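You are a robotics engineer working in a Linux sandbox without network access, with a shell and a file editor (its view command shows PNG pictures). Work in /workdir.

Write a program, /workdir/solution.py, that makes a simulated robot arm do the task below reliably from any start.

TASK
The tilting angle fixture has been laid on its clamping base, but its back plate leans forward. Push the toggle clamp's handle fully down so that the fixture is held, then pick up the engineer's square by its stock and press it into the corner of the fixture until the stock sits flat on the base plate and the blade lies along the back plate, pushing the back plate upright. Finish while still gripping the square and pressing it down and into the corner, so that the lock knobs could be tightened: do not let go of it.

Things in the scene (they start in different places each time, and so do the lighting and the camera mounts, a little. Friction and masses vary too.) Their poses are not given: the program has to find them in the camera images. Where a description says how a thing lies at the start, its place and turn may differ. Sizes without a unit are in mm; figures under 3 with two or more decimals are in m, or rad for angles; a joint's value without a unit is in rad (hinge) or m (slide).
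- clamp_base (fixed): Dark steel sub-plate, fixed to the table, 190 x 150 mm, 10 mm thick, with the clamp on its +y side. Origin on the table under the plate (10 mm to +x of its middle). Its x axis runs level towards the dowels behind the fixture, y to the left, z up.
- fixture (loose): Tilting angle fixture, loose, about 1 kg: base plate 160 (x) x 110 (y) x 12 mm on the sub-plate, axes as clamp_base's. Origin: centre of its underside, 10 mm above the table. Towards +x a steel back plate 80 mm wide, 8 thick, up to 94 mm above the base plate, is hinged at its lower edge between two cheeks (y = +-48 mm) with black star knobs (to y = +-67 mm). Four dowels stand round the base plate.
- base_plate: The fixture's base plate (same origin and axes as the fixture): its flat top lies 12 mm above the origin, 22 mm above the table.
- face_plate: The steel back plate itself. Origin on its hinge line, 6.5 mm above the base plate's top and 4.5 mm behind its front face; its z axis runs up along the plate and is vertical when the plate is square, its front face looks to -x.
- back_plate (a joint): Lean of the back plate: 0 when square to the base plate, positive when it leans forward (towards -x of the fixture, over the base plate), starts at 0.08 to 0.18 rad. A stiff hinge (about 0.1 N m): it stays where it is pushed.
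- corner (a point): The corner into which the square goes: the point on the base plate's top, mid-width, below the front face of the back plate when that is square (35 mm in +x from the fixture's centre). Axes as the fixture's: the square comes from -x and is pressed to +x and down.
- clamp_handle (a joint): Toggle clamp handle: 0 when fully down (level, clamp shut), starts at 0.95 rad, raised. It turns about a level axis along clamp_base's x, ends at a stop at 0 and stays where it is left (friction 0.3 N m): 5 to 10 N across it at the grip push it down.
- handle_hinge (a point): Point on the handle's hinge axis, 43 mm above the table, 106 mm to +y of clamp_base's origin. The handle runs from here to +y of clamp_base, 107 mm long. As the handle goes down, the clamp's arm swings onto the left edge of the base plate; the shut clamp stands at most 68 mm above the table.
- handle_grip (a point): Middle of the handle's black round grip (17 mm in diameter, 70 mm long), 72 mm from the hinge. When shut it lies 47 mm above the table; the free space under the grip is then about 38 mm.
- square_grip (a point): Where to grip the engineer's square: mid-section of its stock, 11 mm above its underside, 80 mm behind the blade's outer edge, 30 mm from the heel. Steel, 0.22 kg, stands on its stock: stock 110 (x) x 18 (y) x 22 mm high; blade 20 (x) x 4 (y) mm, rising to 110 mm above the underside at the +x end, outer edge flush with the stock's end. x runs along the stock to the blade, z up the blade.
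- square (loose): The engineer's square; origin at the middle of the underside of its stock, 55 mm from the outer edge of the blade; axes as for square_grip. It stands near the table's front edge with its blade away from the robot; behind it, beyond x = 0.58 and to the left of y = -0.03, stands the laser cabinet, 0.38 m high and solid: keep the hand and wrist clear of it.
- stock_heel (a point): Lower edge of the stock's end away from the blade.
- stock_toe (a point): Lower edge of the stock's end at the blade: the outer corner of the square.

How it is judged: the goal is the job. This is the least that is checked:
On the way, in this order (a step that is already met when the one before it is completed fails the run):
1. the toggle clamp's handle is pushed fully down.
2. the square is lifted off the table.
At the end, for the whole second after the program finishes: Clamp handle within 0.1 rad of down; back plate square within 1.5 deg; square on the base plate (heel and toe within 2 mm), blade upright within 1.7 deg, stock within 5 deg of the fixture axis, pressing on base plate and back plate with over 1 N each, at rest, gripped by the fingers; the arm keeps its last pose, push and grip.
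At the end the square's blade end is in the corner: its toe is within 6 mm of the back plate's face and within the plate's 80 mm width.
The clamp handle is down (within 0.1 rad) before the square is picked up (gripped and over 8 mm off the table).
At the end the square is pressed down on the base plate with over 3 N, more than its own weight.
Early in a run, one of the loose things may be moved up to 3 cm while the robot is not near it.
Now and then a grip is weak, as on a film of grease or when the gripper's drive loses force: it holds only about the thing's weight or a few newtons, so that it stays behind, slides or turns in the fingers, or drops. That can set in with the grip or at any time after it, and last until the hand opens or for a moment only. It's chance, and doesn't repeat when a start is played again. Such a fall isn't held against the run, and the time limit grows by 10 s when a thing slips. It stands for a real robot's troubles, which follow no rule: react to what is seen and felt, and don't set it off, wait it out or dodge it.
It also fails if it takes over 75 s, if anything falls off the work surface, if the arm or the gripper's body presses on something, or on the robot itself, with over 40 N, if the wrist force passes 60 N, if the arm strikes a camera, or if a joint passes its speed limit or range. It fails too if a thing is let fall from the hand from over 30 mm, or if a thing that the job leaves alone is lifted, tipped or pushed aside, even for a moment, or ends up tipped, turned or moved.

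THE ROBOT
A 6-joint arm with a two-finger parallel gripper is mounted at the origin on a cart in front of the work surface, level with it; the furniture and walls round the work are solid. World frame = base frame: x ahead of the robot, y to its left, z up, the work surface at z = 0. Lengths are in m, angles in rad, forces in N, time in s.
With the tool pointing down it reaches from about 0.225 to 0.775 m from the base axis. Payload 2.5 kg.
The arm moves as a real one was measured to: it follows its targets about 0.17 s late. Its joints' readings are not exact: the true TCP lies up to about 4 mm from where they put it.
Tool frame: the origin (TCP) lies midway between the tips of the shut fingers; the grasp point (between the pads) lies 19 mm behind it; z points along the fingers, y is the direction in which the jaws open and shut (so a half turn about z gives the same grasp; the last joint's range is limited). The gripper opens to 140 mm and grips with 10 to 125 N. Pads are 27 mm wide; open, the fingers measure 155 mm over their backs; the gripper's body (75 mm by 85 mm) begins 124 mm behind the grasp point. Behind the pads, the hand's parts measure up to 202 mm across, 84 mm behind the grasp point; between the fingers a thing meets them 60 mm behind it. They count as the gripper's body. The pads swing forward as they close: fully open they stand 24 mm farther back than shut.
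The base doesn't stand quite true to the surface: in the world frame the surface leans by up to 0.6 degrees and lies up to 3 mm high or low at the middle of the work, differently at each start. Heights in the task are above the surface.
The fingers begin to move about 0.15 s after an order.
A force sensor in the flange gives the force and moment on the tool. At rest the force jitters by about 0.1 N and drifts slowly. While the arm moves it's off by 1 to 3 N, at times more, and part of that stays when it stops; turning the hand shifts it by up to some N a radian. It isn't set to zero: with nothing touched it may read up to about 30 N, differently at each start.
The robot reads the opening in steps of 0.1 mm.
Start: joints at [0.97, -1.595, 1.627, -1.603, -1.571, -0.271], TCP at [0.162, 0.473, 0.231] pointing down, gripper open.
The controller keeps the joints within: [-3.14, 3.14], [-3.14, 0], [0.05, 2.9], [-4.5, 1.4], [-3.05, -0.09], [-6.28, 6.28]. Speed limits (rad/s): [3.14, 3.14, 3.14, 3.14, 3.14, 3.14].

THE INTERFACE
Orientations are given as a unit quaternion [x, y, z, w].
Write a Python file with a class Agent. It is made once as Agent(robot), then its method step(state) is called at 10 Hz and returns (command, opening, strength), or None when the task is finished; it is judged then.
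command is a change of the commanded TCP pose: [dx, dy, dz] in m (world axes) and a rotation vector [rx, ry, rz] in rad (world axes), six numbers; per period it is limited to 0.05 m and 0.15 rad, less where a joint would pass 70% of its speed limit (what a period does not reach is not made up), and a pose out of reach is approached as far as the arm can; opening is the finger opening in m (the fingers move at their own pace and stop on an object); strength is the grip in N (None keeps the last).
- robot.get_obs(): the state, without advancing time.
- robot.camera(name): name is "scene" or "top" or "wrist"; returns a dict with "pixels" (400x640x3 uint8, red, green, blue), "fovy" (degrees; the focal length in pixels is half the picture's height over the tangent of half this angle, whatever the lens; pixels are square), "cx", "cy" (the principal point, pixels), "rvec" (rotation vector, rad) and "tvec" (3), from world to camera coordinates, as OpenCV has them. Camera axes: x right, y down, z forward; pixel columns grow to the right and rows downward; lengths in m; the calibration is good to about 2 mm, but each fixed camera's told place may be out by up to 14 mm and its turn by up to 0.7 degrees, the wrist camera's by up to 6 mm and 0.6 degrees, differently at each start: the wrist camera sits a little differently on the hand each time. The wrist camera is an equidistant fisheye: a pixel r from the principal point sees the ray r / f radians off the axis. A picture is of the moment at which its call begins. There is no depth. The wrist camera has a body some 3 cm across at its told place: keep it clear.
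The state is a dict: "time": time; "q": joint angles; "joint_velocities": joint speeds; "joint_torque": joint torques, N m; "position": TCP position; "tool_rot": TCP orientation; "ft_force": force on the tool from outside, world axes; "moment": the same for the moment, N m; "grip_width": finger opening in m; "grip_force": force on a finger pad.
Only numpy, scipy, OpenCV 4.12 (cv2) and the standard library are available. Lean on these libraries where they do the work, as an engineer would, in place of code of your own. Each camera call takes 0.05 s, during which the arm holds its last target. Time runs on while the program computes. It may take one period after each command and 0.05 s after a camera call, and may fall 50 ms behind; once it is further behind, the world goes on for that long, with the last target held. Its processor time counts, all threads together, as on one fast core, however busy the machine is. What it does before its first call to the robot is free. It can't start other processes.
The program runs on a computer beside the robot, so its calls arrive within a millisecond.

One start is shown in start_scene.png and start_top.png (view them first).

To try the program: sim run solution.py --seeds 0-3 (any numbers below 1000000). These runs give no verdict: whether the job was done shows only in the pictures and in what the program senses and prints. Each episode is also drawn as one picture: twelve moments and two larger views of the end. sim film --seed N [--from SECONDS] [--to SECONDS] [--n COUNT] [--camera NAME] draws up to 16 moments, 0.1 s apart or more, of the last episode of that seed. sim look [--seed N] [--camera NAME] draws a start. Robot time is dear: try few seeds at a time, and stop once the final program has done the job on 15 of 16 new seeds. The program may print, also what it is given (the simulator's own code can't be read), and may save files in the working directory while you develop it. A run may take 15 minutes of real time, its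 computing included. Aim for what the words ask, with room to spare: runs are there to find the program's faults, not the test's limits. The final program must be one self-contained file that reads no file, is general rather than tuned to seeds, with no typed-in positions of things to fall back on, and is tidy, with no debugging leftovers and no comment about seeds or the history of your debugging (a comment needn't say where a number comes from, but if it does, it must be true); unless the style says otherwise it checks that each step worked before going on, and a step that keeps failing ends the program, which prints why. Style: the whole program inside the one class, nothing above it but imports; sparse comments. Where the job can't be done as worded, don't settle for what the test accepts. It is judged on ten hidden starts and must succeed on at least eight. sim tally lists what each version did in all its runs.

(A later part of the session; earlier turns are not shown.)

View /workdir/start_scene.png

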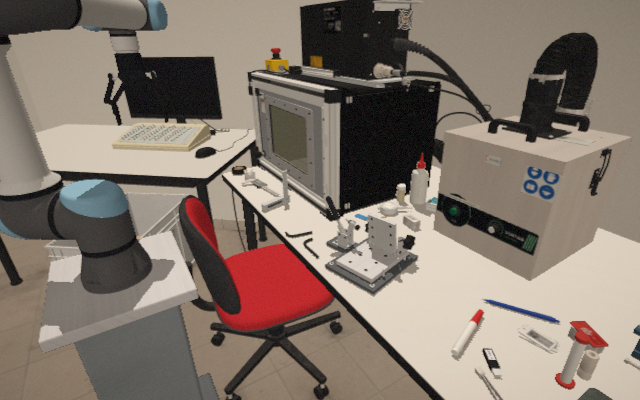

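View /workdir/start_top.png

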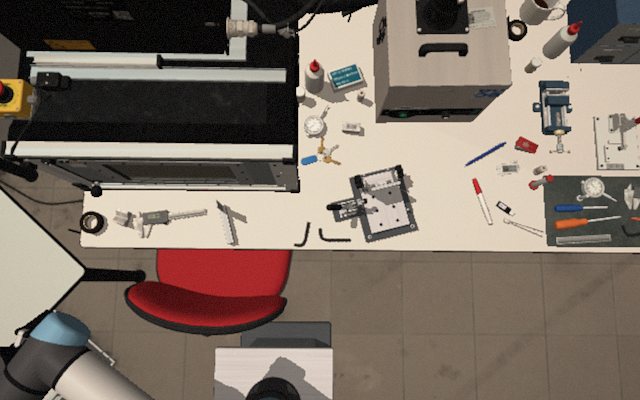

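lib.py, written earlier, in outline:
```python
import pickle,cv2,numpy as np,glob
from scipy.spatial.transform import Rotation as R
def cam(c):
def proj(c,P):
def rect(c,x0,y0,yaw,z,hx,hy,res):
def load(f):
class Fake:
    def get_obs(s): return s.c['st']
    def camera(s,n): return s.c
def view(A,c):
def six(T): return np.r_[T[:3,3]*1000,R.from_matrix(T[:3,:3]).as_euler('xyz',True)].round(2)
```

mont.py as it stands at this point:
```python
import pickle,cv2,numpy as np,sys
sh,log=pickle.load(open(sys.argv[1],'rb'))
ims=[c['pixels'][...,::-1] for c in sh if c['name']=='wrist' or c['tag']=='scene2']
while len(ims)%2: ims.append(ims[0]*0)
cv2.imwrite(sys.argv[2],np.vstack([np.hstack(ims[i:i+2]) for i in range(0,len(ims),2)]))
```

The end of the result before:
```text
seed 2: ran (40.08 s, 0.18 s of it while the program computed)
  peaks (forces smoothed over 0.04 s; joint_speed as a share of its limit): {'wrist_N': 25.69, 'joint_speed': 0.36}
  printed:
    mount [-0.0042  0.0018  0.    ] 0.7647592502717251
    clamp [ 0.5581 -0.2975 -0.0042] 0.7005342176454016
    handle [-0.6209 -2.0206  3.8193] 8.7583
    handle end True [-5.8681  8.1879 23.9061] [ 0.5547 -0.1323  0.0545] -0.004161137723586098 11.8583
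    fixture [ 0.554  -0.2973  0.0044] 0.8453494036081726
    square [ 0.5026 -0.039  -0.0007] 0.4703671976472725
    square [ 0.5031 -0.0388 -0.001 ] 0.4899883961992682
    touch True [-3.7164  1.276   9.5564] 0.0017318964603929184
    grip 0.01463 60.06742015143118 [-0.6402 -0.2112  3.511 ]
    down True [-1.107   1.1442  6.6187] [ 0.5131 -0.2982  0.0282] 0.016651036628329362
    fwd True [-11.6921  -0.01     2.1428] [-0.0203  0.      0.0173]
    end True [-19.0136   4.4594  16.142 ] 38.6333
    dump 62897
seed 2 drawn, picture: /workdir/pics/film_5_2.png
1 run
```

View /workdir/pics/film_5_2.png

```bash
cd /workdir; cat > mont.py <<'E'
import pickle,cv2,numpy as np,sys
sh,log=pickle.load(open(f'd/r_{sys.argv[1]}.pkl','rb'))
a=int(sys.argv[2]) if len(sys.argv)>2 else 0
ims=[cv2.putText(c['pixels'][...,::-1].copy(),f"{c['tag']} t={c['st']['time']:.1f}",(5,390),0,.6,(0,255,255),2) for c in sh[a:a+12]]
while len(ims)%3: ims.append(ims[0]*0)
cv2.imwrite('m.png',np.vstack([np.hstack(ims[i:i+3]) for i in range(0,len(ims),3)]))
E
cat > lg.py <<'E'
from lib import *
import sys
S,log=load(f'd/r_{sys.argv[1]}.pkl')
for a,b in zip(sys.argv[2::2],sys.argv[3::2]):
  for l in log:
    if float(a)<=l['time']<=float(b): print(f"{l['time']:.2f}",(l['position']*1000).round(2),((l['target'][:3,3]-l['position'])*1000).round(2),l['ft_force'].round(1),l['moment'].round(2),round(l['grip_width']*1000,1),round(l['grip_force']),l['where'])
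E
python3 mont.py 62897 3; python3 lg.py 62897 6 12 20 25 29.5 39
```

View /workdir/m.png

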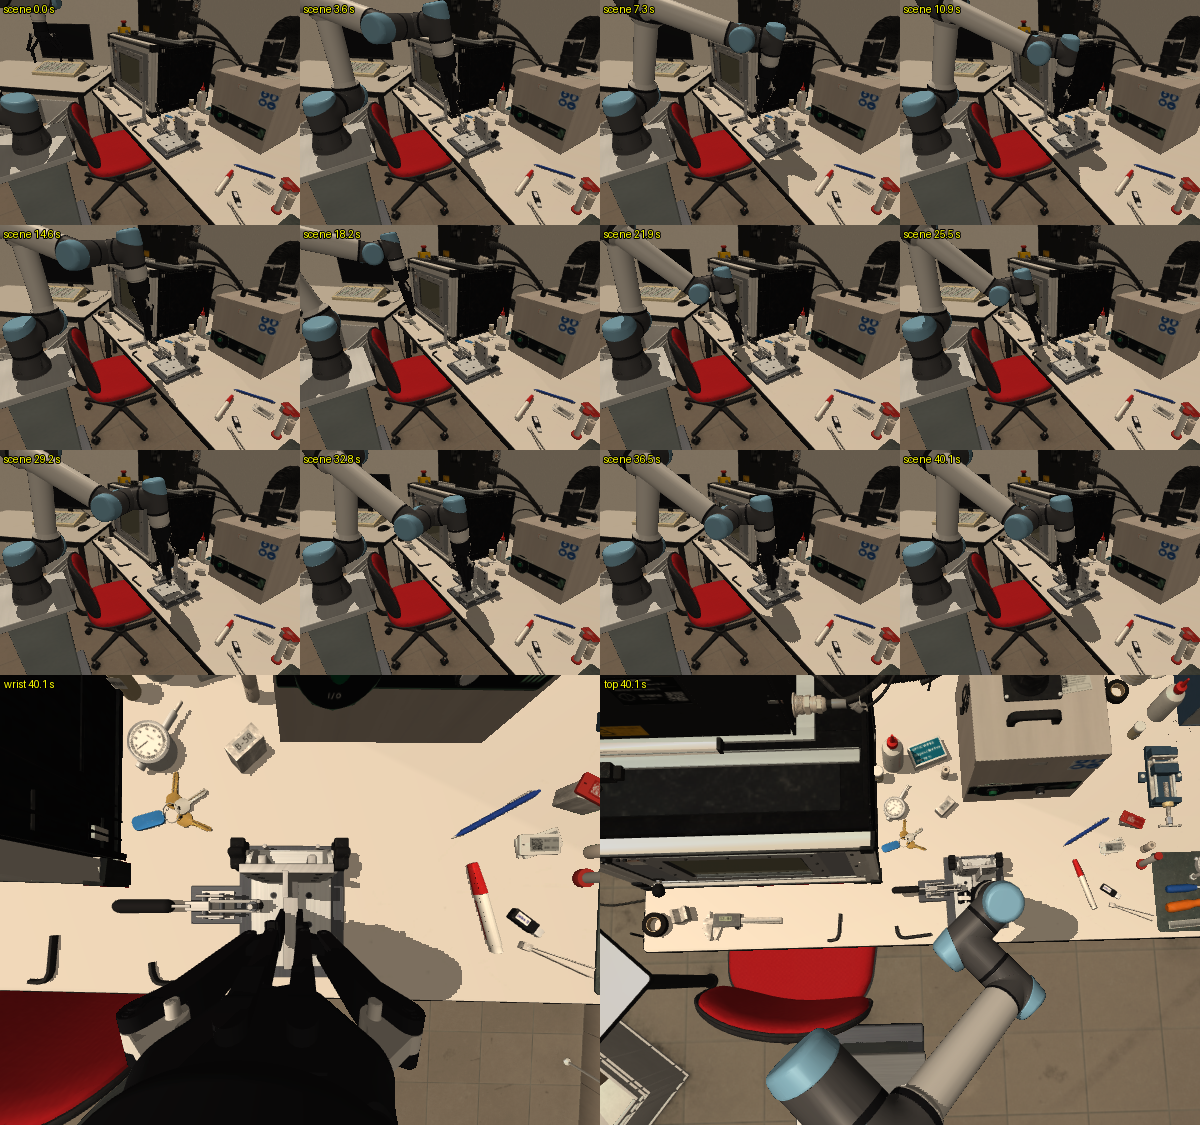

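```text
6.01 [ 555.21 -184.5   113.38] [ 0.17 -0.02 -4.63] [-1.6 -2.7 -8.8] [-0.34 -0.05 -0.02] 0.0 0 shut_clamp/move/wait
6.11 [ 555.29 -184.49  110.19] [ 0.09 -0.04 -1.44] [-1.4 -2.6 -8.6] [-0.32 -0.03 -0.03] 0.0 0 shut_clamp/move/wait
6.21 [ 555.34 -184.5   109.17] [ 0.04 -0.02 -0.42] [-1.3 -2.9 -8.2] [-0.33 -0.03 -0.02] 0.0 0 shut_clamp/move/wait
6.31 [ 555.37 -184.52  108.87] [ 0.    0.49 -0.22] [-1.3 -2.8 -8.4] [-0.33 -0.04 -0.01] 0.0 0 shut_clamp/move
6.46 [ 555.38 -184.48  108.76] [-0.04  1.85 -0.41] [-1.4 -3.2 -8.2] [-0.34 -0.03 -0.02] 0.0 0 shut_clamp/move
6.56 [ 555.37 -184.15  108.67] [-0.09  3.72 -0.84] [-1.  -3.5 -8.4] [-0.33 -0.02 -0.03] 0.0 0 shut_clamp/move
6.66 [ 555.35 -183.16  108.45] [-0.14  5.6  -1.42] [-1.6 -3.6 -8.3] [-0.35 -0.04 -0.02] 0.0 0 shut_clamp/move
6.76 [ 555.31 -181.41  108.04] [-0.18  7.28 -2.14] [-0.5 -3.4 -8.8] [-0.33 -0.04 -0.  ] 0.0 0 shut_clamp/move
6.86 [ 555.26 -178.96  107.39] [-0.22  8.68 -3.  ] [-1.1 -3.1 -7.9] [-0.34 -0.03 -0.01] 0.0 0 shut_clamp/move
6.96 [ 555.19 -175.89  106.42] [-0.25  9.72 -3.95] [-1.3 -2.8 -8.1] [-0.33 -0.05 -0.02] 0.0 0 shut_clamp/move
7.06 [ 555.1  -172.32  105.1 ] [-0.26 10.4  -4.99] [-1.3 -3.4 -8.2] [-0.33 -0.04 -0.03] 0.0 0 shut_clamp/move
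7.16 [ 555.03 -168.43  103.42] [-0.29 10.75 -6.07] [-1.6 -3.2 -7.8] [-0.35 -0.05 -0.02] -0.0 0 shut_clamp/move
7.26 [ 555.04 -164.87  101.53] [-0.39 11.3  -7.32] [-2.7 -7.1 -5.2] [-1.24  0.16  0.03] -0.0 2 shut_clamp/move
7.36 [ 554.93 -160.69   99.05] [-0.38 10.98 -8.27] [-2.4 -5.7 -5. ] [-1.12  0.2   0.05] -0.0 2 shut_clamp/move
7.46 [ 554.84 -156.51   96.16] [-0.37 10.33 -9.01] [-2.4 -6.  -5. ] [-0.97  0.25  0.05] -0.0 2 shut_clamp/move
7.56 [ 554.74 -152.51   92.93] [-0.35  9.45 -9.5 ] [-2.7 -6.3 -4.2] [-0.88  0.27  0.07] -0.0 2 shut_clamp/move
7.66 [ 554.65 -148.78   89.45] [-0.33  8.4  -9.69] [-1.9 -5.8 -4.8] [-0.76  0.28  0.08] -0.0 2 shut_clamp/move
7.76 [ 554.62 -145.42   85.84] [-0.34  7.27 -9.57] [-2.9 -5.6 -4.7] [-0.7   0.2   0.03] -0.0 2 shut_clamp/move
7.86 [ 554.53 -142.46   82.19] [-0.3   6.07 -9.06] [-3.  -5.5 -4.1] [-0.6   0.22  0.06] -0.0 2 shut_clamp/move
7.96 [ 554.46 -139.93   78.64] [-0.26  4.87 -8.18] [-2.5 -5.2 -3.7] [-0.52  0.23  0.04] -0.0 2 shut_clamp/move
8.06 [ 554.4  -137.89   75.35] [-0.23  3.77 -6.96] [-2.2 -4.2 -3.6] [-0.48  0.24  0.05] -0.0 2 shut_clamp/move
8.16 [ 554.4 -136.3   72.5] [-0.24  2.74 -5.43] [-2.2 -4.5 -4. ] [-0.48  0.18  0.04] -0.0 2 shut_clamp/move
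8.26 [ 554.35 -135.1    70.1 ] [-0.19  1.73 -3.5 ] [-2.3 -4.4 -4.9] [-0.48  0.12  0.02] -0.0 2 shut_clamp/move
8.36 [ 554.33 -134.31   68.4 ] [-0.17  0.94 -1.8 ] [-2.4 -4.6 -4.7] [-0.48  0.11  0.01] -0.0 2 shut_clamp/move/wait
8.46 [ 554.32 -133.89   67.45] [-0.16  0.52 -0.85] [-1.2 -4.6 -4.7] [-0.49  0.14  0.03] -0.0 2 shut_clamp/move/wait
8.56 [ 554.32 -133.73   67.08] [-0.16  0.36 -0.48] [-1.7 -5.  -4.5] [-0.49  0.15  0.02] -0.0 2 shut_clamp/move/wait
8.66 [ 554.33 -133.68   66.96] [-0.17  0.31 -0.36] [-1.7 -5.  -4.5] [-0.49  0.16  0.05] -0.0 2 shut_clamp/move/wait
8.76 [ 554.32 -133.66   66.92] [-0.16  0.3  -0.82] [-1.9 -4.9 -4.6] [-0.49  0.16  0.02] -0.0 2 shut_clamp/advance
8.86 [ 554.33 -133.66   66.87] [-0.17  0.29 -1.27] [-1.8 -4.8 -4.2] [-0.44  0.19  0.06] -0.0 2 shut_clamp/advance
8.96 [ 554.33 -133.6    66.6 ] [-0.17  0.23 -1.5 ] [-2.  -4.  -4.2] [-0.24  0.2   0.05] -0.0 2 shut_clamp/advance
9.06 [ 554.33 -133.5    66.18] [-0.17  0.14 -1.58] [-2.  -3.5 -3.5] [0.01 0.22 0.03] -0.0 2 shut_clamp/advance
9.16 [ 554.33 -133.39   65.72] [-0.17  0.02 -1.62] [-1.8 -3.1 -3.8] [0.27 0.24 0.04] -0.0 2 shut_clamp/advance
9.26 [ 554.33 -133.29   65.23] [-0.17 -0.08 -1.63] [-2.  -1.9 -3.3] [0.53 0.24 0.04] -0.0 2 shut_clamp/advance
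9.36 [ 554.34 -133.19   64.75] [-0.18 -0.18 -1.65] [-1.9 -1.7 -2.6] [0.76 0.26 0.04] -0.0 2 shut_clamp/advance
9.46 [ 554.35 -133.11   64.25] [-0.19 -0.26 -1.65] [-2.3 -0.7 -1.8] [0.96 0.27 0.04] -0.0 3 shut_clamp/advance
9.56 [ 554.35 -133.02   63.76] [-0.19 -0.34 -1.66] [-2.6 -0.9 -2. ] [1.15 0.28 0.02] -0.0 3 shut_clamp/advance
9.66 [ 554.36 -132.94   63.27] [-0.2  -0.43 -1.67] [-2.2 -0.1 -1.4] [1.35 0.27 0.03] -0.0 3 shut_clamp/advance
9.76 [ 554.36 -132.85   62.77] [-0.2  -0.51 -1.67] [-2.9  0.6 -1.5] [1.56 0.31 0.04] -0.0 3 shut_clamp/advance
9.86 [ 554.35 -132.77   62.26] [-0.19 -0.6  -1.66] [-2.5  1.4 -1.7] [1.73 0.31 0.04] -0.0 3 shut_clamp/advance
9.96 [ 554.35 -132.68   61.77] [-0.19 -0.68 -1.67] [-2.8  1.7 -2. ] [1.94 0.32 0.03] -0.0 3 shut_clamp/advance
10.06 [ 554.38 -132.74   61.27] [-0.22 -0.62 -1.67] [-2.3  1.4 -1.6] [1.76 0.25 0.02] -0.0 3 shut_clamp/advance
10.16 [ 554.38 -132.67   60.77] [-0.22 -0.69 -1.68] [-2.3  2.2 -2.1] [1.95 0.24 0.02] -0.0 3 shut_clamp/advance
10.26 [ 554.39 -132.72   60.27] [-0.23 -0.65 -1.67] [-2.2  0.9 -2.2] [1.74 0.18 0.01] -0.0 3 shut_clamp/advance
10.36 [ 554.39 -132.67   59.77] [-0.23 -0.69 -1.67] [-1.8  1.6 -2.1] [1.93 0.19 0.01] -0.0 3 shut_clamp/advance
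10.46 [ 554.39 -132.6    59.28] [-0.23 -0.76 -1.68] [-2.1  2.2 -2. ] [2.08 0.19 0.01] -0.0 3 shut_clamp/advance
10.56 [ 554.41 -132.69   58.78] [-0.25 -0.68 -1.68] [-1.9  1.7 -2.1] [ 1.84  0.15 -0.02] -0.0 3 shut_clamp/advance
10.66 [ 554.4  -132.63   58.27] [-0.24 -0.74 -1.67] [-1.6  2.6 -2.3] [2.01 0.15 0.01] -0.0 3 shut_clamp/advance
10.76 [ 554.41 -132.57   57.77] [-0.25 -0.8  -1.67] [-1.9  3.1 -1.9] [ 2.19  0.16 -0.02] -0.0 3 shut_clamp/advance
10.86 [ 554.42 -132.51   57.31] [-0.26 -0.86 -1.71] [-2.4  3.2 -0.6] [2.37 0.22 0.  ] -0.0 3 shut_clamp/advance
10.96 [ 554.43 -132.45   56.84] [-0.27 -0.92 -1.74] [-2.   2.9 -0.4] [2.59 0.32 0.02] -0.0 4 shut_clamp/advance
11.06 [ 554.45 -132.4    56.39] [-0.29 -0.97 -1.79] [-2.4  3.5  0.5] [2.76 0.38 0.04] -0.0 4 shut_clamp/advance
11.16 [ 554.46 -132.35   55.93] [-0.3  -1.02 -1.83] [-2.7  4.3  1.6] [2.97 0.45 0.06] -0.1 5 shut_clamp/advance
11.26 [ 554.47 -132.3    55.47] [-0.31 -1.07 -1.88] [-2.8  4.6  2.6] [3.16 0.54 0.05] -0.1 5 shut_clamp/advance
11.36 [ 554.51 -132.28   55.08] [-0.35 -1.08 -1.98] [-4.1  4.4  5.7] [3.5  0.82 0.15] -0.1 7 shut_clamp/advance
11.46 [ 554.57 -132.29   54.81] [-0.41 -1.08 -1.71] [-5.5  5.1 10.1] [3.93 1.29 0.23] -0.1 9 shut_clamp/wait
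11.56 [ 554.63 -132.31   54.59] [-0.47 -1.05 -1.49] [-6.6  5.3 13.7] [4.32 1.73 0.35] -0.1 11 shut_clamp/wait
11.66 [ 554.65 -132.32   54.52] [-0.49 -1.04 -1.42] [-7.3  5.4 15.2] [4.47 1.88 0.38] -0.1 11 shut_clamp/wait
11.76 [ 554.66 -132.32   54.5 ] [-0.5  -1.04 -1.4 ] [-7.1  5.5 15.2] [4.5  1.94 0.4 ] -0.1 11 shut_clamp/wait
11.86 [ 554.66 -132.32   54.48] [-0.5  -1.04  1.59] [-7.1  5.3 15.5] [4.52 1.97 0.4 ] -0.1 11 shut_clamp/move
20.08 [449.66 -38.15  81.28] [  2.91   0.07 -22.  ] [-2.1 -3.1 -8.3] [ 0.15  0.34 -0.03] 40.0 0 find_square/move
20.18 [451.06 -38.1   70.06] [  1.51   0.02 -10.78] [-2.1 -2.2 -8.6] [ 0.15  0.34 -0.03] 40.0 0 find_square/move/wait
20.28 [451.88 -38.05  63.22] [ 0.68 -0.04 -3.94] [-1.8 -3.1 -9.1] [ 0.15  0.34 -0.01] 40.0 0 find_square/move/wait
20.38 [452.3  -38.05  60.52] [ 0.27 -0.03 -1.24] [-2.  -3.  -8.5] [ 0.17  0.33 -0.01] 40.0 0 find_square/move/wait
20.48 [452.47 -38.07  59.65] [ 0.1  -0.02 -0.37] [-1.4 -2.8 -8.1] [ 0.14  0.32 -0.01] 40.0 0 find_square/move/wait
20.58 [452.53 -38.07  59.39] [ 5.86 -0.1  -0.2 ] [-1.6 -3.  -8.2] [ 0.17  0.34 -0.01] 40.0 0 grasp/move
20.73 [453.04 -38.09  59.25] [19.71 -0.3  -1.22] [-2.8 -3.1 -8.7] [ 0.16  0.39 -0.02] 40.0 0 grasp/move
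20.83 [457.06 -38.17  59.21] [32.86 -0.48 -4.73] [-3.6 -2.9 -8.3] [ 0.17  0.45 -0.02] 40.0 0 grasp/move
20.93 [467.05 -38.43  58.56] [ 36.76  -0.42 -10.3 ] [-2.4 -2.5 -7.9] [ 0.15  0.41 -0.03] 40.0 0 grasp/move
21.03 [481.18 -38.75  56.19] [ 28.77  -0.19 -15.7 ] [-1.7 -1.7 -7.6] [ 0.14  0.31 -0.02] 40.0 0 grasp/move
21.13 [494.99 -38.97  51.4 ] [ 15.12   0.03 -21.17] [-2.  -3.4 -7.7] [ 0.15  0.23 -0.04] 40.0 0 grasp/move
21.23 [504.28 -39.04  44.43] [  5.82   0.09 -25.08] [-2.1 -1.6 -8. ] [ 0.14  0.21 -0.03] 40.0 0 grasp/move
21.33 [508.24 -38.99  35.36] [  1.86   0.05 -20.35] [-2.  -2.4 -6.9] [ 0.15  0.28 -0.01] 40.0 0 grasp/move
21.43 [509.53 -38.97  25.7 ] [  0.57   0.02 -10.69] [-1.4 -3.  -8.6] [ 0.17  0.33 -0.02] 40.0 0 grasp/move/wait
21.53 [509.81 -38.92  19.  ] [ 0.3  -0.03 -3.99] [-1.5 -2.7 -8.3] [ 0.15  0.35 -0.01] 40.0 0 grasp/move/wait
21.63 [509.95 -38.91  16.25] [ 0.15 -0.03 -1.24] [-1.8 -3.2 -8. ] [ 0.15  0.34 -0.01] 40.0 0 grasp/move/wait
21.73 [510.04 -38.92  15.36] [ 0.07 -0.02 -0.36] [-1.6 -2.8 -7.7] [ 0.14  0.35 -0.01] 40.0 0 grasp/move/wait
21.83 [510.08 -38.93  15.11] [ 0.02 -0.01 -0.7 ] [-1.3 -3.2 -8. ] [ 0.15  0.33 -0.02] 40.0 0 grasp/advance
21.93 [510.11 -38.94  15.  ] [-0.01 -0.   -1.19] [-1.5 -3.5 -7.6] [0.14 0.32 0.01] 40.0 0 grasp/advance
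22.03 [510.11 -38.95  14.64] [-0.01  0.   -1.43] [-1.4 -3.3 -7.7] [ 0.15  0.34 -0.01] 40.0 0 grasp/advance
22.13 [510.11 -38.94  14.11] [-0.   -0.   -1.51] [-1.4 -3.3 -7.5] [ 0.16  0.33 -0.01] 40.0 0 grasp/advance
22.23 [510.1  -38.94  13.54] [-0.   -0.   -1.54] [-1.4 -3.  -7.6] [ 0.15  0.33 -0.01] 40.0 0 grasp/advance
22.33 [510.1  -38.94  12.95] [ 0.   -0.   -1.54] [-1.3 -3.  -7.7] [0.15 0.35 0.  ] 40.0 0 grasp/advance
22.43 [510.1  -38.94  12.35] [ 0.   -0.   -1.54] [-1.7 -3.5 -7.7] [ 0.17  0.32 -0.01] 40.0 0 grasp/advance
22.53 [510.1  -38.94  11.75] [ 0.   -0.   -1.54] [-1.7 -3.7 -8.1] [0.15 0.33 0.  ] 40.0 0 grasp/advance
22.63 [510.1  -38.94  11.15] [ 0.   -0.   -1.54] [-2.  -3.2 -7.9] [ 0.15  0.35 -0.02] 40.0 0 grasp/advance
22.73 [510.1  -38.94  10.55] [-0.   -0.   -1.54] [-2.  -3.1 -7.4] [ 0.17  0.32 -0.01] 40.0 0 grasp/advance
22.83 [510.1  -38.94   9.95] [ 0.   -0.   -1.54] [-2.4 -3.  -8. ] [ 0.16  0.34 -0.02] 40.0 0 grasp/advance
22.93 [510.1  -38.94   9.35] [ 0.   -0.   -1.54] [-1.6 -3.4 -7.6] [ 0.16  0.33 -0.01] 40.0 0 grasp/advance
23.03 [510.1  -38.94   8.75] [ 0.   -0.   -1.54] [-1.6 -3.1 -7.5] [ 0.14  0.33 -0.03] 40.0 0 grasp/advance
23.13 [510.1  -38.94   8.15] [ 0.   -0.   -1.54] [-2.2 -3.1 -7.1] [0.14 0.34 0.  ] 40.0 0 grasp/advance
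23.23 [510.1  -38.94   7.54] [ 0.   -0.   -1.54] [-1.7 -2.8 -7.2] [ 0.15  0.33 -0.02] 40.0 0 grasp/advance
23.33 [510.1  -38.94   6.95] [-0.   -0.   -1.54] [-1.8 -2.7 -7. ] [ 0.15  0.33 -0.02] 40.0 0 grasp/advance
23.43 [510.1  -38.94   6.35] [ 0.   -0.   -1.54] [-1.9 -3.  -7.6] [ 0.15  0.33 -0.02] 40.0 0 grasp/advance
23.53 [510.1  -38.94   5.74] [ 0.   -0.   -1.54] [-1.7 -3.2 -7.3] [ 0.15  0.32 -0.01] 40.0 0 grasp/advance
23.63 [510.1  -38.94   5.15] [ 0.   -0.   -1.54] [-2.2 -3.  -7.3] [ 0.14  0.33 -0.02] 40.0 0 grasp/advance
23.73 [510.1  -38.94   4.55] [-0.   -0.   -1.54] [-1.7 -2.8 -7.4] [ 0.15  0.33 -0.02] 40.0 0 grasp/advance
23.83 [510.1  -38.94   3.95] [ 0.   -0.   -1.54] [-1.9 -3.2 -7. ] [ 0.15  0.32 -0.01] 40.0 0 grasp/advance
23.93 [510.1  -38.94   3.35] [-0.   -0.   -1.54] [-2.2 -3.1 -7.3] [ 0.14  0.33 -0.02] 40.0 0 grasp/advance
24.03 [510.1  -38.94   2.74] [ 0.01 -0.   -1.54] [-1.9 -2.5 -7.4] [ 0.14  0.35 -0.01] 40.0 0 grasp/advance
24.13 [510.1  -38.94   2.15] [-0.   -0.   -1.54] [-1.6 -2.7 -6.8] [ 0.15  0.33 -0.03] 40.0 0 grasp/advance
24.23 [510.23 -38.96   1.73] [-0.13  0.01  0.59] [-5.  -1.9  1.6] [0.58 1.2  0.11] 40.0 4 grasp/move
24.33 [510.31 -38.96   1.6 ] [-0.2   0.01  3.91] [-8.6 -1.5  6.8] [0.87 1.98 0.22] 40.0 7 grasp/move
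24.43 [510.13 -38.94   2.17] [-0.03 -0.01  5.07] [-1.8 -2.9 -7.6] [0.17 0.41 0.01] 40.0 0 grasp/move
24.53 [510.09 -38.94   4.04] [ 0.01 -0.01  3.2 ] [-1.8 -3.1 -7.7] [ 0.16  0.35 -0.02] 40.0 0 grasp/move/wait
24.63 [510.14 -38.96   5.96] [-0.04  0.01  1.27] [-1.6 -3.  -8. ] [ 0.15  0.33 -0.  ] 40.0 0 grasp/move/wait
24.73 [510.14 -38.96   6.84] [-0.04  0.01  0.39] [-1.7 -3.7 -8.5] [ 0.18  0.32 -0.02] 40.0 0 grasp/move/wait
24.83 [510.14 -38.96   7.13] [-0.03  0.01  0.1 ] [-1.6 -3.3 -8.2] [ 0.16  0.34 -0.02] 40.0 0 grasp/move/wait
24.93 [510.11 -38.95   7.2 ] [-0.01  0.    0.03] [-1.7 -3.3 -8.1] [ 0.16  0.33 -0.01] 40.0 0 grasp
29.53 [ 512.92 -298.17   83.53] [  0.05  -0.02 -22.46] [-1.5 -2.9 -9.6] [ 0.14  0.46 -0.03] 14.6 59 carry/move
29.63 [ 512.97 -298.21   76.88] [ -0.01   0.03 -28.08] [-1.7 -3.9 -9.8] [ 0.14  0.46 -0.01] 14.6 59 carry/move
29.73 [ 512.96 -298.22   66.83] [  0.01   0.03 -27.48] [-1.8 -2.4 -9.6] [ 0.14  0.49 -0.01] 14.6 59 carry/move
29.83 [ 512.9  -298.16   55.43] [  0.07  -0.03 -19.86] [ -2.1  -3.4 -11. ] [ 0.14  0.51 -0.01] 14.6 59 carry/move
29.93 [ 512.78 -298.04   45.33] [ 0.18 -0.14 -9.76] [ -2.4  -3.9 -12. ] [ 0.12  0.53 -0.01] 14.6 59 carry/move/wait
30.03 [ 512.71 -297.96   39.02] [ 0.26 -0.22 -3.45] [ -1.8  -3.4 -11. ] [ 0.14  0.52 -0.01] 14.6 59 carry/move/wait
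30.13 [ 512.71 -297.96   36.41] [ 0.25 -0.22 -0.84] [ -1.   -3.  -10.6] [ 0.15  0.5  -0.02] 14.6 59 carry/move/wait
30.23 [ 512.75 -298.01   35.62] [ 0.21 -0.18 -0.05] [ -1.7  -2.6 -10.3] [ 0.11  0.5  -0.02] 14.6 59 carry/move/wait
30.33 [ 512.78 -298.03   35.4 ] [ 0.18 -0.16 -0.43] [ -1.6  -3.  -10. ] [ 0.13  0.49 -0.  ] 14.6 59 seat/advance
30.48 [ 512.8  -298.04   35.28] [ 0.17 -0.14 -0.91] [-1.6 -2.9 -9.9] [ 0.13  0.5  -0.  ] 14.6 59 seat/advance
30.58 [ 512.8  -298.04   34.94] [ 0.17 -0.14 -1.17] [ -1.   -2.6 -10.1] [0.14 0.5  0.  ] 14.6 59 seat/advance
30.68 [ 512.8  -298.04   34.41] [ 0.17 -0.15 -1.24] [-1.9 -2.8 -9.9] [ 0.12  0.49 -0.  ] 14.6 59 seat/advance
30.78 [ 512.79 -298.04   33.84] [ 0.17 -0.15 -1.27] [ -1.8  -2.8 -10.4] [ 0.14  0.49 -0.02] 14.6 59 seat/advance
30.88 [ 512.79 -298.04   33.25] [ 0.17 -0.15 -1.28] [ -1.1  -2.9 -10.4] [ 0.13  0.51 -0.  ] 14.6 59 seat/advance
30.98 [ 512.79 -298.04   32.65] [ 0.17 -0.15 -1.28] [ -1.9  -3.4 -10. ] [ 0.14  0.5  -0.01] 14.6 59 seat/advance
31.08 [ 512.79 -298.03   32.05] [ 0.18 -0.15 -1.28] [ -1.3  -3.  -10.2] [ 0.12  0.5  -0.01] 14.6 59 seat/advance
31.18 [ 512.79 -298.03   31.45] [ 0.18 -0.15 -1.28] [ -1.8  -3.4 -10.6] [ 0.14  0.49 -0.01] 14.6 59 seat/advance
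31.28 [ 512.79 -298.03   30.84] [ 0.18 -0.15 -1.27] [ -1.5  -3.  -10.6] [ 0.14  0.49 -0.02] 14.6 59 seat/advance
31.38 [ 512.79 -298.04   30.25] [ 0.17 -0.15 -1.28] [ -1.1  -3.2 -10.1] [ 0.14  0.5  -0.02] 14.6 59 seat/advance
31.48 [ 512.79 -298.04   29.65] [ 0.17 -0.15 -1.28] [ -1.3  -2.8 -10.8] [ 0.14  0.49 -0.02] 14.6 59 seat/advance
31.58 [ 512.79 -298.03   29.04] [ 0.18 -0.15 -1.27] [ -1.6  -2.9 -10.5] [ 0.14  0.5  -0.02] 14.6 59 seat/advance
31.68 [ 512.79 -298.04   28.45] [ 0.18 -0.15 -1.28] [-1.4 -2.7 -9.8] [ 0.15  0.49 -0.02] 14.6 60 seat/advance
31.78 [ 513.06 -298.23   28.22] [-0.09  0.04 -0.39] [-2.7 -1.9 -3.4] [0.38 0.3  0.03] 14.6 60 seat/move
31.88 [ 513.31 -298.44   28.18] [-0.34  0.25  0.88] [-2.9 -1.1 -0.3] [0.56 0.28 0.07] 14.6 60 seat/move
31.98 [ 513.27 -298.39   28.24] [-0.31  0.21  1.48] [-1.  -2.4 -6.7] [ 0.03 -0.03 -0.04] 14.6 60 seat/move
32.08 [ 512.9  -298.13   28.46] [ 0.07 -0.06  1.27] [ -1.7  -2.5 -11.4] [ 0.14  0.5  -0.01] 14.6 60 seat/move/wait
32.18 [ 512.8  -298.05   28.99] [ 0.17 -0.14  0.73] [ -1.7  -2.1 -11. ] [0.15 0.49 0.  ] 14.6 60 seat/move/wait
32.28 [ 512.81 -298.06   29.33] [ 0.15 -0.13  0.4 ] [ -1.4  -2.3 -10.8] [ 0.14  0.49 -0.01] 14.6 60 seat/move/wait
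32.38 [ 512.8  -298.04   29.41] [ 0.17 -0.15  0.31] [ -1.8  -2.2 -10.9] [ 0.13  0.5  -0.  ] 14.6 60 seat/move/wait
32.48 [ 512.79 -298.04   29.45] [ 0.49 -0.14  0.27] [ -1.8  -2.8 -10.7] [ 0.14  0.5  -0.01] 14.6 60 seat/move
32.58 [ 512.83 -298.01   29.46] [ 1.35 -0.14  0.27] [ -1.9  -2.8 -10.9] [ 0.14  0.5  -0.02] 14.6 60 seat/move
32.68 [ 513.06 -298.02   29.46] [ 2.51 -0.11  0.26] [ -1.8  -2.8 -10.8] [ 0.14  0.5  -0.03] 14.6 60 seat/move
32.78 [ 513.67 -298.02   29.46] [ 3.65 -0.06  0.27] [ -1.4  -2.8 -10.8] [ 0.14  0.5  -0.01] 14.6 60 seat/move
32.88 [ 514.77 -298.     29.46] [ 4.61 -0.04  0.26] [ -2.3  -2.5 -11.1] [ 0.15  0.5  -0.03] 14.6 60 seat/move
32.98 [ 516.29 -297.96   29.47] [ 5.33 -0.03  0.26] [ -2.3  -2.7 -10.3] [ 0.12  0.5  -0.03] 14.6 60 seat/move
33.08 [ 518.14 -297.93   29.46] [ 5.82 -0.01  0.26] [ -2.4  -3.2 -10.4] [ 0.12  0.49 -0.01] 14.6 60 seat/move
33.18 [ 520.23 -297.88   29.46] [ 6.07 -0.    0.27] [ -2.6  -2.8 -10.6] [ 0.14  0.5  -0.02] 14.6 60 seat/move
33.28 [ 522.48 -297.83   29.46] [ 6.06 -0.    0.26] [ -2.5  -2.8 -11.1] [ 0.14  0.48 -0.02] 14.6 60 seat/move
33.38 [ 524.79 -297.77   29.46] [ 5.81 -0.02  0.27] [ -2.5  -2.9 -11.1] [ 0.14  0.49 -0.03] 14.6 60 seat/move
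33.48 [ 527.05 -297.72   29.45] [ 5.31 -0.03  0.27] [ -2.1  -2.7 -10.9] [ 0.15  0.48 -0.04] 14.6 60 seat/move
33.58 [ 529.17 -297.67   29.45] [ 4.57 -0.04  0.27] [ -2.5  -2.5 -10.4] [ 0.14  0.48 -0.04] 14.6 60 seat/move
33.68 [ 530.98 -297.64   29.41] [ 3.66 -0.06  0.31] [ -3.8  -3.6 -10.4] [ 0.13  0.82 -0.01] 14.6 60 seat/move
33.78 [ 532.52 -297.62   29.41] [ 2.44 -0.07  0.32] [-3.9 -2.8 -9.9] [ 0.14  0.78 -0.03] 14.6 60 seat/move
33.88 [ 533.66 -297.59   29.41] [ 1.3  -0.09  0.31] [ -3.9  -3.3 -10.4] [ 0.13  0.77 -0.02] 14.6 60 seat/move/wait
33.98 [ 534.3  -297.58   29.41] [ 0.66 -0.11  0.31] [ -2.7  -3.5 -10.7] [ 0.13  0.77 -0.04] 14.6 60 seat/move/wait
34.08 [ 534.56 -297.57   29.4 ] [ 0.41 -0.12  0.32] [ -2.9  -3.1 -10.5] [ 0.15  0.77 -0.01] 14.6 60 seat/move/wait
34.18 [ 534.64 -297.56   29.4 ] [ 0.32 -0.13  0.32] [ -3.2  -3.3 -10.8] [ 0.15  0.77 -0.01] 14.6 60 seat/move/wait
34.28 [ 534.67 -297.56   29.41] [ 0.69 -0.12  0.32] [ -3.2  -3.  -10.2] [ 0.15  0.78 -0.02] 14.6 60 seat/advance
34.38 [ 534.7  -297.57   29.41] [ 1.06 -0.1   0.32] [ -3.   -3.6 -10.5] [ 0.14  0.79 -0.  ] 14.6 60 seat/advance
34.48 [ 534.93 -297.56   29.41] [ 1.23 -0.1   0.32] [ -3.1  -3.5 -10.8] [ 0.15  0.78 -0.02] 14.6 60 seat/advance
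34.58 [ 535.27 -297.56   29.41] [ 1.29 -0.09  0.32] [ -2.8  -3.2 -11. ] [ 0.15  0.77 -0.01] 14.6 60 seat/advance
34.68 [ 535.65 -297.55   29.41] [ 1.31 -0.09  0.32] [ -3.4  -3.3 -10.9] [ 0.14  0.77 -0.02] 14.6 60 seat/advance
34.78 [ 536.05 -297.54   29.41] [ 1.31 -0.09  0.31] [ -3.5  -3.8 -11. ] [ 0.15  0.78 -0.02] 14.6 60 seat/advance
34.88 [ 536.45 -297.53   29.41] [ 1.31 -0.09  0.31] [ -3.6  -3.4 -10.9] [ 0.15  0.77 -0.02] 14.6 60 seat/advance
34.98 [ 536.85 -297.52   29.41] [ 1.31 -0.1   0.32] [ -3.6  -3.1 -11.1] [ 0.14  0.76 -0.01] 14.6 60 seat/advance
35.08 [ 537.24 -297.51   29.4 ] [ 1.32 -0.09  0.32] [ -3.7  -3.5 -10.9] [ 0.15  0.77 -0.01] 14.6 60 seat/advance
35.18 [ 537.64 -297.5    29.4 ] [ 1.32 -0.1   0.32] [ -3.6  -2.9 -11.4] [ 0.15  0.75 -0.02] 14.6 60 seat/advance
35.28 [ 538.05 -297.49   29.4 ] [ 1.31 -0.1   0.32] [ -3.   -3.5 -10.5] [ 0.14  0.76 -0.02] 14.6 60 seat/advance
35.38 [ 538.44 -297.49   29.41] [ 1.32 -0.09  0.32] [ -2.9  -3.7 -10.6] [0.15 0.76 0.  ] 14.6 60 seat/advance
35.48 [ 538.85 -297.47   29.41] [ 1.31 -0.09  0.31] [ -3.   -3.4 -10.7] [ 0.14  0.76 -0.03] 14.6 60 seat/advance
35.58 [ 539.25 -297.47   29.41] [ 1.31 -0.09  0.31] [ -3.2  -3.  -10.8] [ 0.15  0.76 -0.04] 14.6 60 seat/advance
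35.68 [ 539.65 -297.45   29.41] [ 1.31 -0.1   0.32] [ -2.4  -2.9 -10.4] [ 0.15  0.76 -0.01] 14.6 60 seat/advance
35.78 [ 539.95 -297.46   29.37] [ 1.41 -0.09  0.36] [ -4.   -2.7 -10.2] [ 0.14  1.21 -0.02] 14.6 60 seat/advance
35.88 [ 540.25 -297.44   29.3 ] [ 1.51 -0.09  0.42] [ -4.2  -3.1 -10.5] [ 0.18  1.34 -0.01] 14.6 60 seat/advance
35.98 [ 540.43 -297.46   29.2 ] [ 1.73 -0.06  0.52] [ -7.2  -3.  -10.3] [0.18 2.19 0.  ] 14.6 60 seat/advance
36.08 [ 540.57 -297.49   29.08] [ 1.59 -0.03  0.64] [-9.6 -2.7 -9.8] [0.17 2.9  0.01] 14.6 60 seat/wait
36.18 [ 540.66 -297.52   28.95] [ 1.5  -0.01  0.77] [-12.   -2.4  -9.4] [0.19 3.58 0.01] 14.6 60 seat/wait
36.28 [ 540.7  -297.53   28.89] [1.46 0.01 0.84] [-12.8  -2.2  -9.3] [0.18 3.86 0.02] 14.6 60 seat/wait
36.38 [ 540.72 -297.54   28.86] [1.44 0.01 0.86] [-13.1  -2.3  -9.2] [0.19 3.94 0.03] 14.6 60 seat/wait
36.48 [ 540.72 -297.54   28.85] [1.44 0.01 0.67] [-13.5  -2.8  -8.6] [0.21 3.98 0.01] 14.6 60 seat/advance
36.63 [ 540.71 -297.54   28.84] [1.44 0.02 0.49] [-13.4  -2.7  -8.8] [0.22 4.01 0.03] 14.6 60 seat/advance
36.73 [ 540.72 -297.56   28.75] [1.44 0.04 0.37] [-13.6  -2.3  -7.6] [0.3  4.07 0.05] 14.6 60 seat/advance
36.83 [ 540.74 -297.58   28.67] [1.42 0.06 0.25] [-14.8  -1.9  -5.9] [0.45 4.31 0.1 ] 14.6 60 seat/advance
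36.93 [ 540.75 -297.61   28.59] [1.41 0.09 0.14] [-16.2  -1.   -3.7] [0.66 4.52 0.17] 14.6 60 seat/advance
37.03 [ 540.76 -297.64   28.51] [1.4  0.11 0.01] [-17.5  -0.6  -1. ] [0.9  4.8  0.23] 14.6 61 seat/advance
37.13 [ 540.78 -297.67   28.46] [1.38 0.14 0.06] [-18.7   0.5   2.1] [1.21 5.12 0.32] 14.6 61 seat/wait
37.23 [ 540.8  -297.7    28.44] [1.36 0.17 0.08] [-20.5   1.3   4.2] [1.49 5.42 0.36] 14.6 61 seat/wait
37.33 [ 540.8  -297.7    28.43] [1.35 0.18 0.09] [-20.6   1.5   4.7] [1.57 5.51 0.4 ] 14.6 61 seat/wait
37.43 [ 540.81 -297.71   28.44] [1.35 0.19 0.09] [-21.    1.7   4.9] [1.59 5.53 0.41] 14.6 61 seat/wait
37.53 [ 540.81 -297.71   28.43] [1.35 0.19 0.09] [-21.    1.4   5.2] [1.6  5.53 0.38] 14.6 61 seat/wait
37.63 [ 540.81 -297.71   28.43] [1.35 0.19 0.09] [-20.8   1.6   5.4] [1.6  5.55 0.39] 14.6 61 seat/wait
37.73 [ 540.82 -297.71   28.43] [1.34 0.18 0.09] [-21.3   1.7   5.3] [1.59 5.55 0.39] 14.6 61 seat/wait
37.83 [ 540.81 -297.71   28.43] [1.35 0.19 0.09] [-20.9   1.7   5.1] [1.6  5.55 0.39] 14.6 61 seat/wait
37.93 [ 540.81 -297.71   28.43] [1.35 0.18 0.09] [-20.8   1.9   5.1] [1.62 5.56 0.4 ] 14.6 61 seat/wait
38.03 [ 540.82 -297.71   28.43] [1.34 0.18 0.09] [-21.1   1.4   5. ] [1.59 5.55 0.39] 14.6 61 seat/wait
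38.13 [ 540.81 -297.71   28.43] [1.35 0.18 0.09] [-20.9   1.6   5.4] [1.61 5.57 0.39] 14.6 61 seat/wait
38.23 [ 540.81 -297.71   28.43] [1.35 0.19 0.09] [-21.1   1.    5.1] [1.6  5.55 0.39] 14.6 61 seat/wait
38.33 [ 540.81 -297.71   28.43] [1.35 0.19 0.09] [-21.    1.4   5.2] [1.58 5.53 0.37] 14.6 61 seat/wait
38.43 [ 540.82 -297.71   28.43] [1.34 0.18 0.09] [-20.8   1.6   5.4] [1.61 5.55 0.39] 14.6 61 seat/wait
38.53 [ 540.81 -297.71   28.43] [1.35 0.19 0.09] [-20.9   1.4   5.2] [1.6  5.55 0.38] 14.6 61 seat/wait
38.63 [ 540.81 -297.71   28.43] [1.35 0.19 0.09] [-20.8   1.6   5.4] [1.61 5.53 0.38] 14.6 61
```

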